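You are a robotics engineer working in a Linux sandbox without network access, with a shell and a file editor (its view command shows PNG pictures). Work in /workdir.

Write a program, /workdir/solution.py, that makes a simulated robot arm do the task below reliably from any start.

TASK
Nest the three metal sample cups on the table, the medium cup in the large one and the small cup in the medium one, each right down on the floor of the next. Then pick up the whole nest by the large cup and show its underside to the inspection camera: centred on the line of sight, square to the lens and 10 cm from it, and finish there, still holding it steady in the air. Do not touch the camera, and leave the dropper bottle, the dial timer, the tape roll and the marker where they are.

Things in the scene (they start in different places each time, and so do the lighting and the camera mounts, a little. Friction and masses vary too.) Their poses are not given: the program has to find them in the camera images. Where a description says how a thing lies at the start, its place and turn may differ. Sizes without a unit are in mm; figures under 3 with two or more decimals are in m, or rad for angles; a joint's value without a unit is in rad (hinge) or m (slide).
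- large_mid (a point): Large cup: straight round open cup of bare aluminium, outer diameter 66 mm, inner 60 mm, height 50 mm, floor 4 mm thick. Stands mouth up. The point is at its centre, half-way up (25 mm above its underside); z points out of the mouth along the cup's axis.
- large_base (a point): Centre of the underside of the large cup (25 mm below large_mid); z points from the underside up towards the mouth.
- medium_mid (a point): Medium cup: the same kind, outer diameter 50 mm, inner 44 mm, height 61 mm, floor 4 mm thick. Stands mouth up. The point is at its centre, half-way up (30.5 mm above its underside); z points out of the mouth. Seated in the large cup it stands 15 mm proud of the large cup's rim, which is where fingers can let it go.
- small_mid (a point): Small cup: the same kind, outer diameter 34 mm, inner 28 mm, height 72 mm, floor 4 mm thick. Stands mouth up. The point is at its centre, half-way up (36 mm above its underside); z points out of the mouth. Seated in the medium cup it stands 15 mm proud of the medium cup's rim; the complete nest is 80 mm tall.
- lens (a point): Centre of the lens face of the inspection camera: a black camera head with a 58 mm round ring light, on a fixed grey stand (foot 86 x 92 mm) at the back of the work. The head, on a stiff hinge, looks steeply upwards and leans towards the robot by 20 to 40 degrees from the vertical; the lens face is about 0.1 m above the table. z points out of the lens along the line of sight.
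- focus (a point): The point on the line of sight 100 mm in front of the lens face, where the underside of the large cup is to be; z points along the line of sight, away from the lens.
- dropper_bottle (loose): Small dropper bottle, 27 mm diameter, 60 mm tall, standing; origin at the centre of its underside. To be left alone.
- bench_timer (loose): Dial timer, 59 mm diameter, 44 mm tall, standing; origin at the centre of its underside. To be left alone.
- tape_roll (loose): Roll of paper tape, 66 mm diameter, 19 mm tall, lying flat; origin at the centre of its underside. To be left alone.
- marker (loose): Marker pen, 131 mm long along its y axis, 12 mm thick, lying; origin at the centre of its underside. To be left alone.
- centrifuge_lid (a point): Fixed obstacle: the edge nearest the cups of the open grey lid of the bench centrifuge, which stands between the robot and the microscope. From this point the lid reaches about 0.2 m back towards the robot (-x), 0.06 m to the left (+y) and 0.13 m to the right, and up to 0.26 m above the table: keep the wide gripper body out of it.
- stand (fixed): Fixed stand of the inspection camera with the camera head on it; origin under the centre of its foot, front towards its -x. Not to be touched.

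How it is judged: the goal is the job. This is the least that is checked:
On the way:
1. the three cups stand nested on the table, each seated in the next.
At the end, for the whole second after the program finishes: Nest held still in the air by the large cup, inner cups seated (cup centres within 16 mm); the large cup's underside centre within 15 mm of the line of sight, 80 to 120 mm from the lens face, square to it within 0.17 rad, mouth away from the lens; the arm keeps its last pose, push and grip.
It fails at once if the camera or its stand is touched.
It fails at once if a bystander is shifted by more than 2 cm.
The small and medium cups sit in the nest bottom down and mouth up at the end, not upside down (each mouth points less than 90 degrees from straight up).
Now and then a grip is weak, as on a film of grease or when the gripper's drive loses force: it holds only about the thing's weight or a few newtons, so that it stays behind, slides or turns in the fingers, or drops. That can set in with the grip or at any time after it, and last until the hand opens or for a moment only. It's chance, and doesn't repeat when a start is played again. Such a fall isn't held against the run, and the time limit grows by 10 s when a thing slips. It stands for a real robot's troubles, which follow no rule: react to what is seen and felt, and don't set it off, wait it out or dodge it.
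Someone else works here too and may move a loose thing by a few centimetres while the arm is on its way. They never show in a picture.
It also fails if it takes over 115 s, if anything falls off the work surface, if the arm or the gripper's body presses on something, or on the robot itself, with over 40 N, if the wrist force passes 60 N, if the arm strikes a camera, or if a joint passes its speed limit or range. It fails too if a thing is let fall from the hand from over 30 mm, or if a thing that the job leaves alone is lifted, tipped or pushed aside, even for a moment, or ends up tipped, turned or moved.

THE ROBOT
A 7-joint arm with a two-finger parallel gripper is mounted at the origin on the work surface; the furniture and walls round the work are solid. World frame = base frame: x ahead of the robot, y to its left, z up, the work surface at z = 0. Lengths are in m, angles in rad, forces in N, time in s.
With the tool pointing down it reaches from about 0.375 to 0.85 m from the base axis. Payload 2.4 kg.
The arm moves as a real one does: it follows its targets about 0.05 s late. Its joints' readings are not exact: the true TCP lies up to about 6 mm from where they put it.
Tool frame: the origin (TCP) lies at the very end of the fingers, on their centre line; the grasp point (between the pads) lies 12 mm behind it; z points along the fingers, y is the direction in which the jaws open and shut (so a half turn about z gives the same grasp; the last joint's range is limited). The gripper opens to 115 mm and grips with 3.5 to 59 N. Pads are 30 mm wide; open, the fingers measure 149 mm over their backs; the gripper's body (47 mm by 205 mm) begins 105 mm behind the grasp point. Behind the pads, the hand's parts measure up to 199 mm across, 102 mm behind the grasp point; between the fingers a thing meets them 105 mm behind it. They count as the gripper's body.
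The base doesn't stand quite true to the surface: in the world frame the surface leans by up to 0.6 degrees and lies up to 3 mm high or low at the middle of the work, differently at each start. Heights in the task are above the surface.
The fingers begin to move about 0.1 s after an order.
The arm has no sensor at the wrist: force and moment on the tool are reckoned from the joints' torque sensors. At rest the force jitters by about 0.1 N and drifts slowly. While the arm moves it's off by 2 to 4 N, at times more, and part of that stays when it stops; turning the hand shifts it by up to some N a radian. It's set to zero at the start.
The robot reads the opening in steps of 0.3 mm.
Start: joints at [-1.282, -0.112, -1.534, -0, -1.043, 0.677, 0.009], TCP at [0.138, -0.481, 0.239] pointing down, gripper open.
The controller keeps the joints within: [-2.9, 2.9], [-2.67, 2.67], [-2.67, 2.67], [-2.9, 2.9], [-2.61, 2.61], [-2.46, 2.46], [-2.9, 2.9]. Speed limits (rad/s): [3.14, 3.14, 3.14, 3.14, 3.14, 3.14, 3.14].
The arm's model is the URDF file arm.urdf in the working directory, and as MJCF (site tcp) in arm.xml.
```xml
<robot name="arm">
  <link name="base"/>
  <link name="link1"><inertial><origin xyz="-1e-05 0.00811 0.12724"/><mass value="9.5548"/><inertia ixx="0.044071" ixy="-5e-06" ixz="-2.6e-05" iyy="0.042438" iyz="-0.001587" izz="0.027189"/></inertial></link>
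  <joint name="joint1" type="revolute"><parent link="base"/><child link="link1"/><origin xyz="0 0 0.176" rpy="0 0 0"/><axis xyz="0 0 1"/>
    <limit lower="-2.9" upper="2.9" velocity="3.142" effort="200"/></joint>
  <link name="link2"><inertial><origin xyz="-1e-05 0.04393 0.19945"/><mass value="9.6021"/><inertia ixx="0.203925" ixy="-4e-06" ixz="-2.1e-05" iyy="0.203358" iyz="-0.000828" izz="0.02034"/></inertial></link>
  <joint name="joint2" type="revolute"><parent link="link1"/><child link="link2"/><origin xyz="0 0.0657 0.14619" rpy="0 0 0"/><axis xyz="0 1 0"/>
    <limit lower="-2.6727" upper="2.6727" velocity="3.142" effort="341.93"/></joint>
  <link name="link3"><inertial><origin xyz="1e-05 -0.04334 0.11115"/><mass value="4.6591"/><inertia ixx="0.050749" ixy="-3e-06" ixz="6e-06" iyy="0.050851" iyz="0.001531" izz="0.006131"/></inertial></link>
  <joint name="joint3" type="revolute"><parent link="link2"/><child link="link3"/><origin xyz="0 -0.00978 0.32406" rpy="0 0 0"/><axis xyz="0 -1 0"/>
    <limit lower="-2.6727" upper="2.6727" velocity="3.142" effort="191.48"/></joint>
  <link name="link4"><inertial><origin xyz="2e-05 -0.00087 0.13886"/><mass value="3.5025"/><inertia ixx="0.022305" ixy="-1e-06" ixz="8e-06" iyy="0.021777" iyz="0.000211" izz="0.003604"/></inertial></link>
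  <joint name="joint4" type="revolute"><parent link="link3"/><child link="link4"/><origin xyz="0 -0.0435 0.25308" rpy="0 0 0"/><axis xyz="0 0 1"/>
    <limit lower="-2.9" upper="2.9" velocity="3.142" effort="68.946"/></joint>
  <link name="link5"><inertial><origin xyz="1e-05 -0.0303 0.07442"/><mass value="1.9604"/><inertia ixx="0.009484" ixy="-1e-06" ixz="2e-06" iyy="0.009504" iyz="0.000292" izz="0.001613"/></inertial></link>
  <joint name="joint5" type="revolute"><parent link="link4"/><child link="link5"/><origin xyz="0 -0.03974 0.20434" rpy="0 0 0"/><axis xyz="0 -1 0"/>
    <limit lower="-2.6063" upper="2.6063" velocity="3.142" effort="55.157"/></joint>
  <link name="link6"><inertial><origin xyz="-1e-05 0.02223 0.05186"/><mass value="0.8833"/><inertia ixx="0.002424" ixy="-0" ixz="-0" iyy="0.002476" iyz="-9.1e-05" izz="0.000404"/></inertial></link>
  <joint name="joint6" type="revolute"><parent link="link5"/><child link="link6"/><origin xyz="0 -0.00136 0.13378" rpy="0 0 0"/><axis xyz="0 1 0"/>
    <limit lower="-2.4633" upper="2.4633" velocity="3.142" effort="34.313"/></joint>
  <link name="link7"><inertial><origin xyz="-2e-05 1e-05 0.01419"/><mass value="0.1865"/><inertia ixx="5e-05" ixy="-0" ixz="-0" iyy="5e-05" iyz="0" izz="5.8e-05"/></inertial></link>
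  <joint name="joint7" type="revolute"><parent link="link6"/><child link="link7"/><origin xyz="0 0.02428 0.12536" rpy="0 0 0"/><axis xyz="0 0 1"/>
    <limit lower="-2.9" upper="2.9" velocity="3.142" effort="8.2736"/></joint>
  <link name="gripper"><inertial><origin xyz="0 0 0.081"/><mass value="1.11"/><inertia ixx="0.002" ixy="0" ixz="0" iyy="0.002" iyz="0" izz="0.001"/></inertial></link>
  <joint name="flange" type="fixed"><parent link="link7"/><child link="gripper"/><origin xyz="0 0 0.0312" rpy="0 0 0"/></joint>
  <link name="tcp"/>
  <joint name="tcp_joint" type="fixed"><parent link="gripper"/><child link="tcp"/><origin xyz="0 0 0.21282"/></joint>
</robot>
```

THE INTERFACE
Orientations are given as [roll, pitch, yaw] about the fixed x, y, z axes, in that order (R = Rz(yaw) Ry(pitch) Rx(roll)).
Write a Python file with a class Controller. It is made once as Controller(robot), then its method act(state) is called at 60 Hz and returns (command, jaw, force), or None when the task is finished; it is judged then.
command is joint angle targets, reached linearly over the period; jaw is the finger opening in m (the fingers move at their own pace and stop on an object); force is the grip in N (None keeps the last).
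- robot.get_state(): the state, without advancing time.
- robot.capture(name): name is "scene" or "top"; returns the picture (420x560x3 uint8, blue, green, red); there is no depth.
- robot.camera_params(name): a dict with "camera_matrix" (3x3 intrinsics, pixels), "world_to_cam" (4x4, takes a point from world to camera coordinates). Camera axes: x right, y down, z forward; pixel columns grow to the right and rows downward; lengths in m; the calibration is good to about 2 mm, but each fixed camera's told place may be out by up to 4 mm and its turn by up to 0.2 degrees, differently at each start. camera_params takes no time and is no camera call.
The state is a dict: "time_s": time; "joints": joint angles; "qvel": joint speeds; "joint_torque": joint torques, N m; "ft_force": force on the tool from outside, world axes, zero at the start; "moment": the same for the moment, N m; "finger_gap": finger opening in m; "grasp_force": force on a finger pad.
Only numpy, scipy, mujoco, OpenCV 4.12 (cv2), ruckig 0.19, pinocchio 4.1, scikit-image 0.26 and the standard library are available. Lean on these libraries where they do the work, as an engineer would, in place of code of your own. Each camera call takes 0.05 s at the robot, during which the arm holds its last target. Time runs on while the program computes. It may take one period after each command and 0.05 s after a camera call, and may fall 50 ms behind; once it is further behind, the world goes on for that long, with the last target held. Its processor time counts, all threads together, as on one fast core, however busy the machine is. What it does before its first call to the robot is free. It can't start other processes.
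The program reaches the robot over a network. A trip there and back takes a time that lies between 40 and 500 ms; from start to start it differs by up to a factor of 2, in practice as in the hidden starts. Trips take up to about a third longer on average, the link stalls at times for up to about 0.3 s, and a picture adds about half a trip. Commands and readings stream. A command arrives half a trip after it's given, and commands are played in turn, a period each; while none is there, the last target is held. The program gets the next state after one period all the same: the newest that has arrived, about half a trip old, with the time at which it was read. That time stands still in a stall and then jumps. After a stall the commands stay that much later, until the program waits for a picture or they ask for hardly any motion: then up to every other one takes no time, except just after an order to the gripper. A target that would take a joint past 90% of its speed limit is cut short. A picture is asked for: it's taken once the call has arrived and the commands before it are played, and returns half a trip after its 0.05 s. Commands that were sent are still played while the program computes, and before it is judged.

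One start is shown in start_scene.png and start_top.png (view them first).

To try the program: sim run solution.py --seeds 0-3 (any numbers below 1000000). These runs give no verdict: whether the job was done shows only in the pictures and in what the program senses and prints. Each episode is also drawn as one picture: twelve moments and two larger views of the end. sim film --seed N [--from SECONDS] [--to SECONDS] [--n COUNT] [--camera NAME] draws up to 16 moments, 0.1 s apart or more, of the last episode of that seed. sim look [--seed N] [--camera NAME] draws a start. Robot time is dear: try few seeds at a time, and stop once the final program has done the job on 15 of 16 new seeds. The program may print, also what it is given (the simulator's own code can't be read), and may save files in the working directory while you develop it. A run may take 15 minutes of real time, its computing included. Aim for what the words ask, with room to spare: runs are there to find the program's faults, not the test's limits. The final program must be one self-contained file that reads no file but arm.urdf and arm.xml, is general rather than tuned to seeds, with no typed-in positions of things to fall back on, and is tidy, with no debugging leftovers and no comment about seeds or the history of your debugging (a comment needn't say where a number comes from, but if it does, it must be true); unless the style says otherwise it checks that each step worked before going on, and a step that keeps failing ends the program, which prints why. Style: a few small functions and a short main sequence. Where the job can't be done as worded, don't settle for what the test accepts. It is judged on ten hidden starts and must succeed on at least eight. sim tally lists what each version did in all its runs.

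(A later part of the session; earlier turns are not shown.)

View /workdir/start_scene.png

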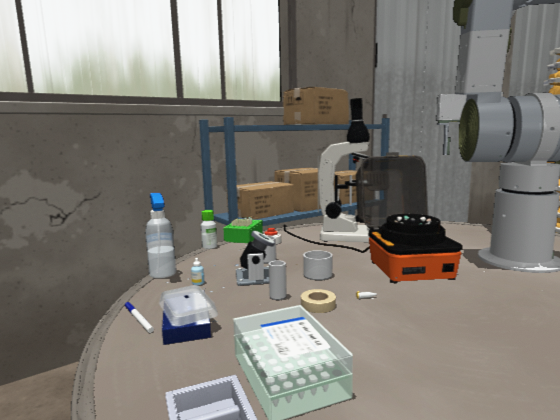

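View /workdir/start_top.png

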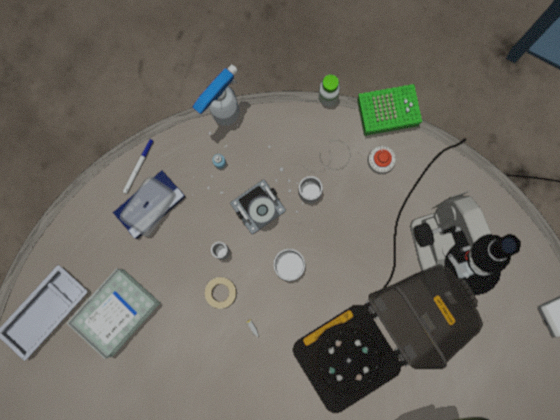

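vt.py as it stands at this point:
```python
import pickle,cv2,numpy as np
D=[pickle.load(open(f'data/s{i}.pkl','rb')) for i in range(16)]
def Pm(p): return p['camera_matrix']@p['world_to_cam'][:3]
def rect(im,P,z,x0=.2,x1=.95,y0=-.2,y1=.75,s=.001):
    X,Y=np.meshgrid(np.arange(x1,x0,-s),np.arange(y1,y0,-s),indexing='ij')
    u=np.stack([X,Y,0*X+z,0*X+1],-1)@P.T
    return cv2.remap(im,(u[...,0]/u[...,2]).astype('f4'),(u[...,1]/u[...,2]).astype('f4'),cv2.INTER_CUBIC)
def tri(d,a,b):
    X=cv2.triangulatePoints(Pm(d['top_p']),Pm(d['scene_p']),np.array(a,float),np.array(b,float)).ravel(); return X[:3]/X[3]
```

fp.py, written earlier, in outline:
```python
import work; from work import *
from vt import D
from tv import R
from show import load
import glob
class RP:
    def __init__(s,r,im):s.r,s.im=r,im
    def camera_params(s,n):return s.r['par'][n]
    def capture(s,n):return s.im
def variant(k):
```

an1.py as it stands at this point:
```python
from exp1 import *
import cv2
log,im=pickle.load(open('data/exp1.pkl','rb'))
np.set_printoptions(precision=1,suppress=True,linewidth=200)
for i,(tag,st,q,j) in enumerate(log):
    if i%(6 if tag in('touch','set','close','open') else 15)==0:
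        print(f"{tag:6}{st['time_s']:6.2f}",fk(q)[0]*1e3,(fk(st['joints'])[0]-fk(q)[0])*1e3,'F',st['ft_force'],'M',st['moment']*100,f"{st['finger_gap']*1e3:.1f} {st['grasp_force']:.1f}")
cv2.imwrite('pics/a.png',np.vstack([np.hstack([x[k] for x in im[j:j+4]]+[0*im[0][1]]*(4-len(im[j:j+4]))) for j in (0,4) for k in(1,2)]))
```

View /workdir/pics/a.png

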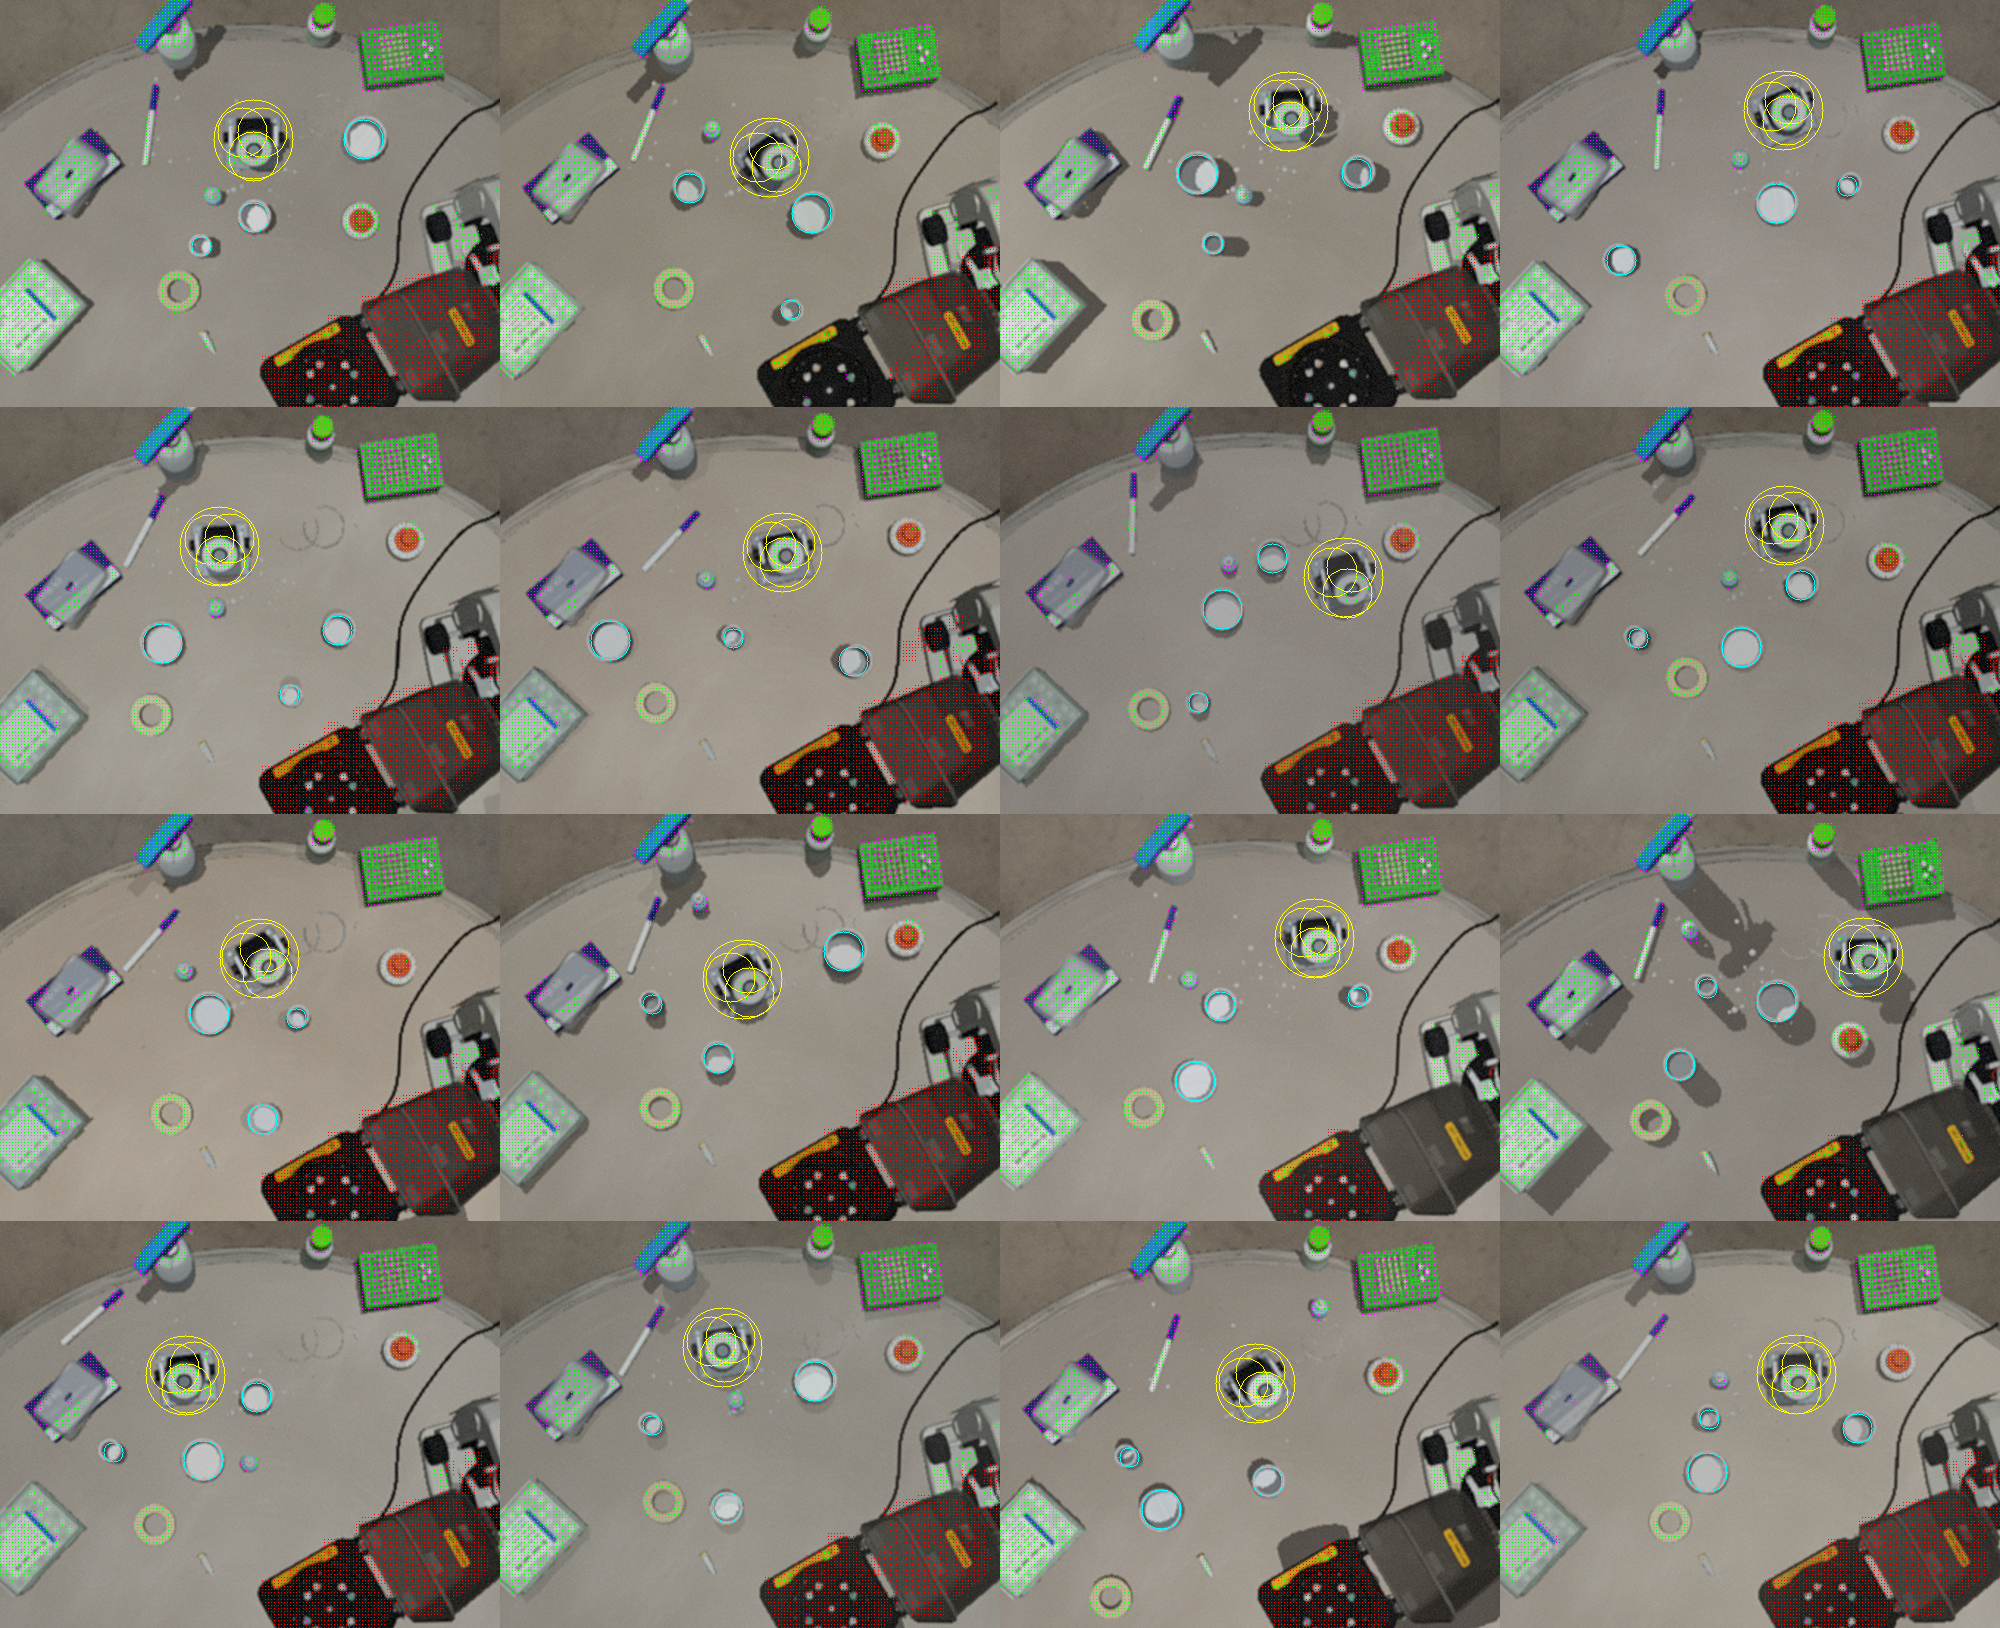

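```bash
cd /workdir; python3 - <<'E'
from vt import *
d=D[2];t=[]
for n,(x0,y0) in(('top',(330,170)),('scene',(290,70))):
    im=np.mean(d[n],0);im=(255*(im/255)**.7).astype('u1')[y0:y0+210,x0:x0+200];im=cv2.resize(im,None,fx=5,fy=5,interpolation=2)
    for k in range(0,210,20):
        cv2.putText(im,str(x0+k),(k*5,12),0,.45,(0,255,255));cv2.putText(im,str(y0+k),(0,k*5+5),0,.45,(0,255,255))
        for j in range(0,210,20): cv2.circle(im,(k*5+2,j*5+2),2,(0,255,255),-1)
    t.append(im)
cv2.imwrite('pics/a.png',np.hstack(t))
E
```

View /workdir/pics/a.png

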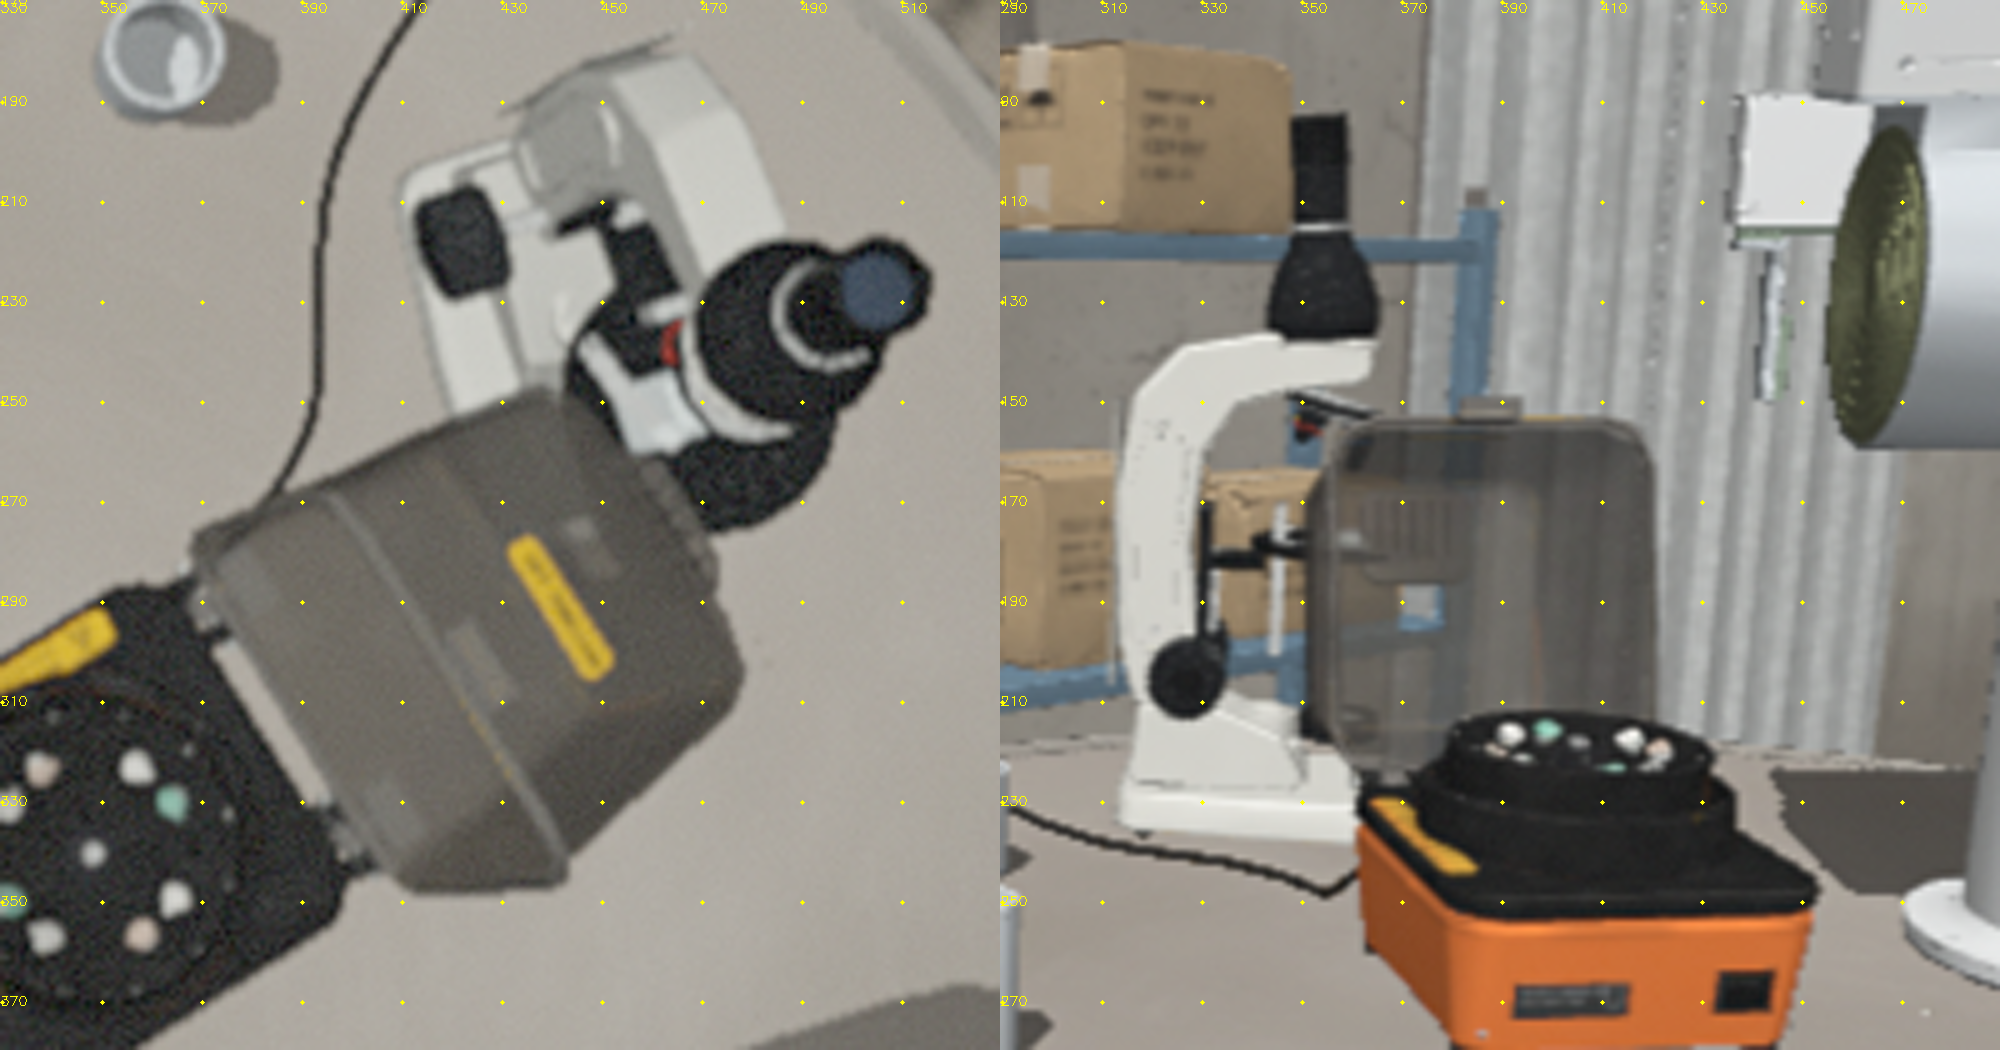

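```bash
cd /workdir; python3 - <<'E'
from vt import *
d=D[2]
for n,a,b in[('lid top front corner',(395,268),(358,155)),('lid top back corner',(442,343),(418,156)),('lid hinge',(370,280),(362,222)),('lid dome',(438,248),(352,168)),('rotor',(348,340),(405,218)),('knob',(420,218),(326,205)),('column',(462,184),(318,146)),('head',(482,235),(354,137)),('eye',(505,228),(353,93))]: print(n,tri(d,a,b).round(3))
import fp; from fp import *
for i,d in enumerate(D):
    T=Picture(R(d),'top');b=(cv2.GaussianBlur(T.colour,(0,0),.8)/table_colour(T)).max(2)
    at=lambda x,y,z:(u:=T.project(np.array([x,y,z])).astype(int),round(float(np.median(b[u[1]-4:u[1]+5,u[0]-4:u[0]+5])),2))[1]
    print(i,'black',at(.28,.15,.1),'lid',at(.345,.09,.15),at(.36,.04,.2),at(.28,.05,.2),'knob',at(.485,.012,.08))
E
```

```text
lid top front corner [0.378 0.096 0.245]
lid top back corner [0.241 0.018 0.241]
lid hinge [0.356 0.124 0.079]
lid dome [0.414 0.007 0.2  ]
rotor [0.24  0.177 0.114]
knob [0.483 0.017 0.089]
column [ 0.528 -0.031  0.255]
head [ 0.431 -0.055  0.283]
eye [ 0.435 -0.057  0.405]
0 black 0.18 lid 0.51 0.46 0.49 knob 0.23
1 black 0.16 lid 0.56 0.48 0.53 knob 0.25
2 black 0.19 lid 0.53 0.47 0.51 knob 0.23
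3 black 0.16 lid 0.49 0.43 0.47 knob 0.21
4 black 0.13 lid 0.43 0.39 0.42 knob 0.18
5 black 0.14 lid 0.42 0.38 0.4 knob 0.18
6 black 0.23 lid 0.46 0.41 0.42 knob 0.33
7 black 0.14 lid 0.46 0.42 0.44 knob 0.18
8 black 0.14 lid 0.44 0.4 0.42 knob 0.19
9 black 0.15 lid 0.45 0.4 0.43 knob 0.17
10 black 0.25 lid 0.57 0.5 0.53 knob 0.27
11 black 0.17 lid 0.56 0.49 0.54 knob 0.25
12 black 0.13 lid 0.47 0.41 0.45 knob 0.19
13 black 0.23 lid 0.52 0.46 0.49 knob 0.33
14 black 0.17 lid 0.54 0.46 0.51 knob 0.24
15 black 0.24 lid 0.46 0.41 0.43 knob 0.32
```

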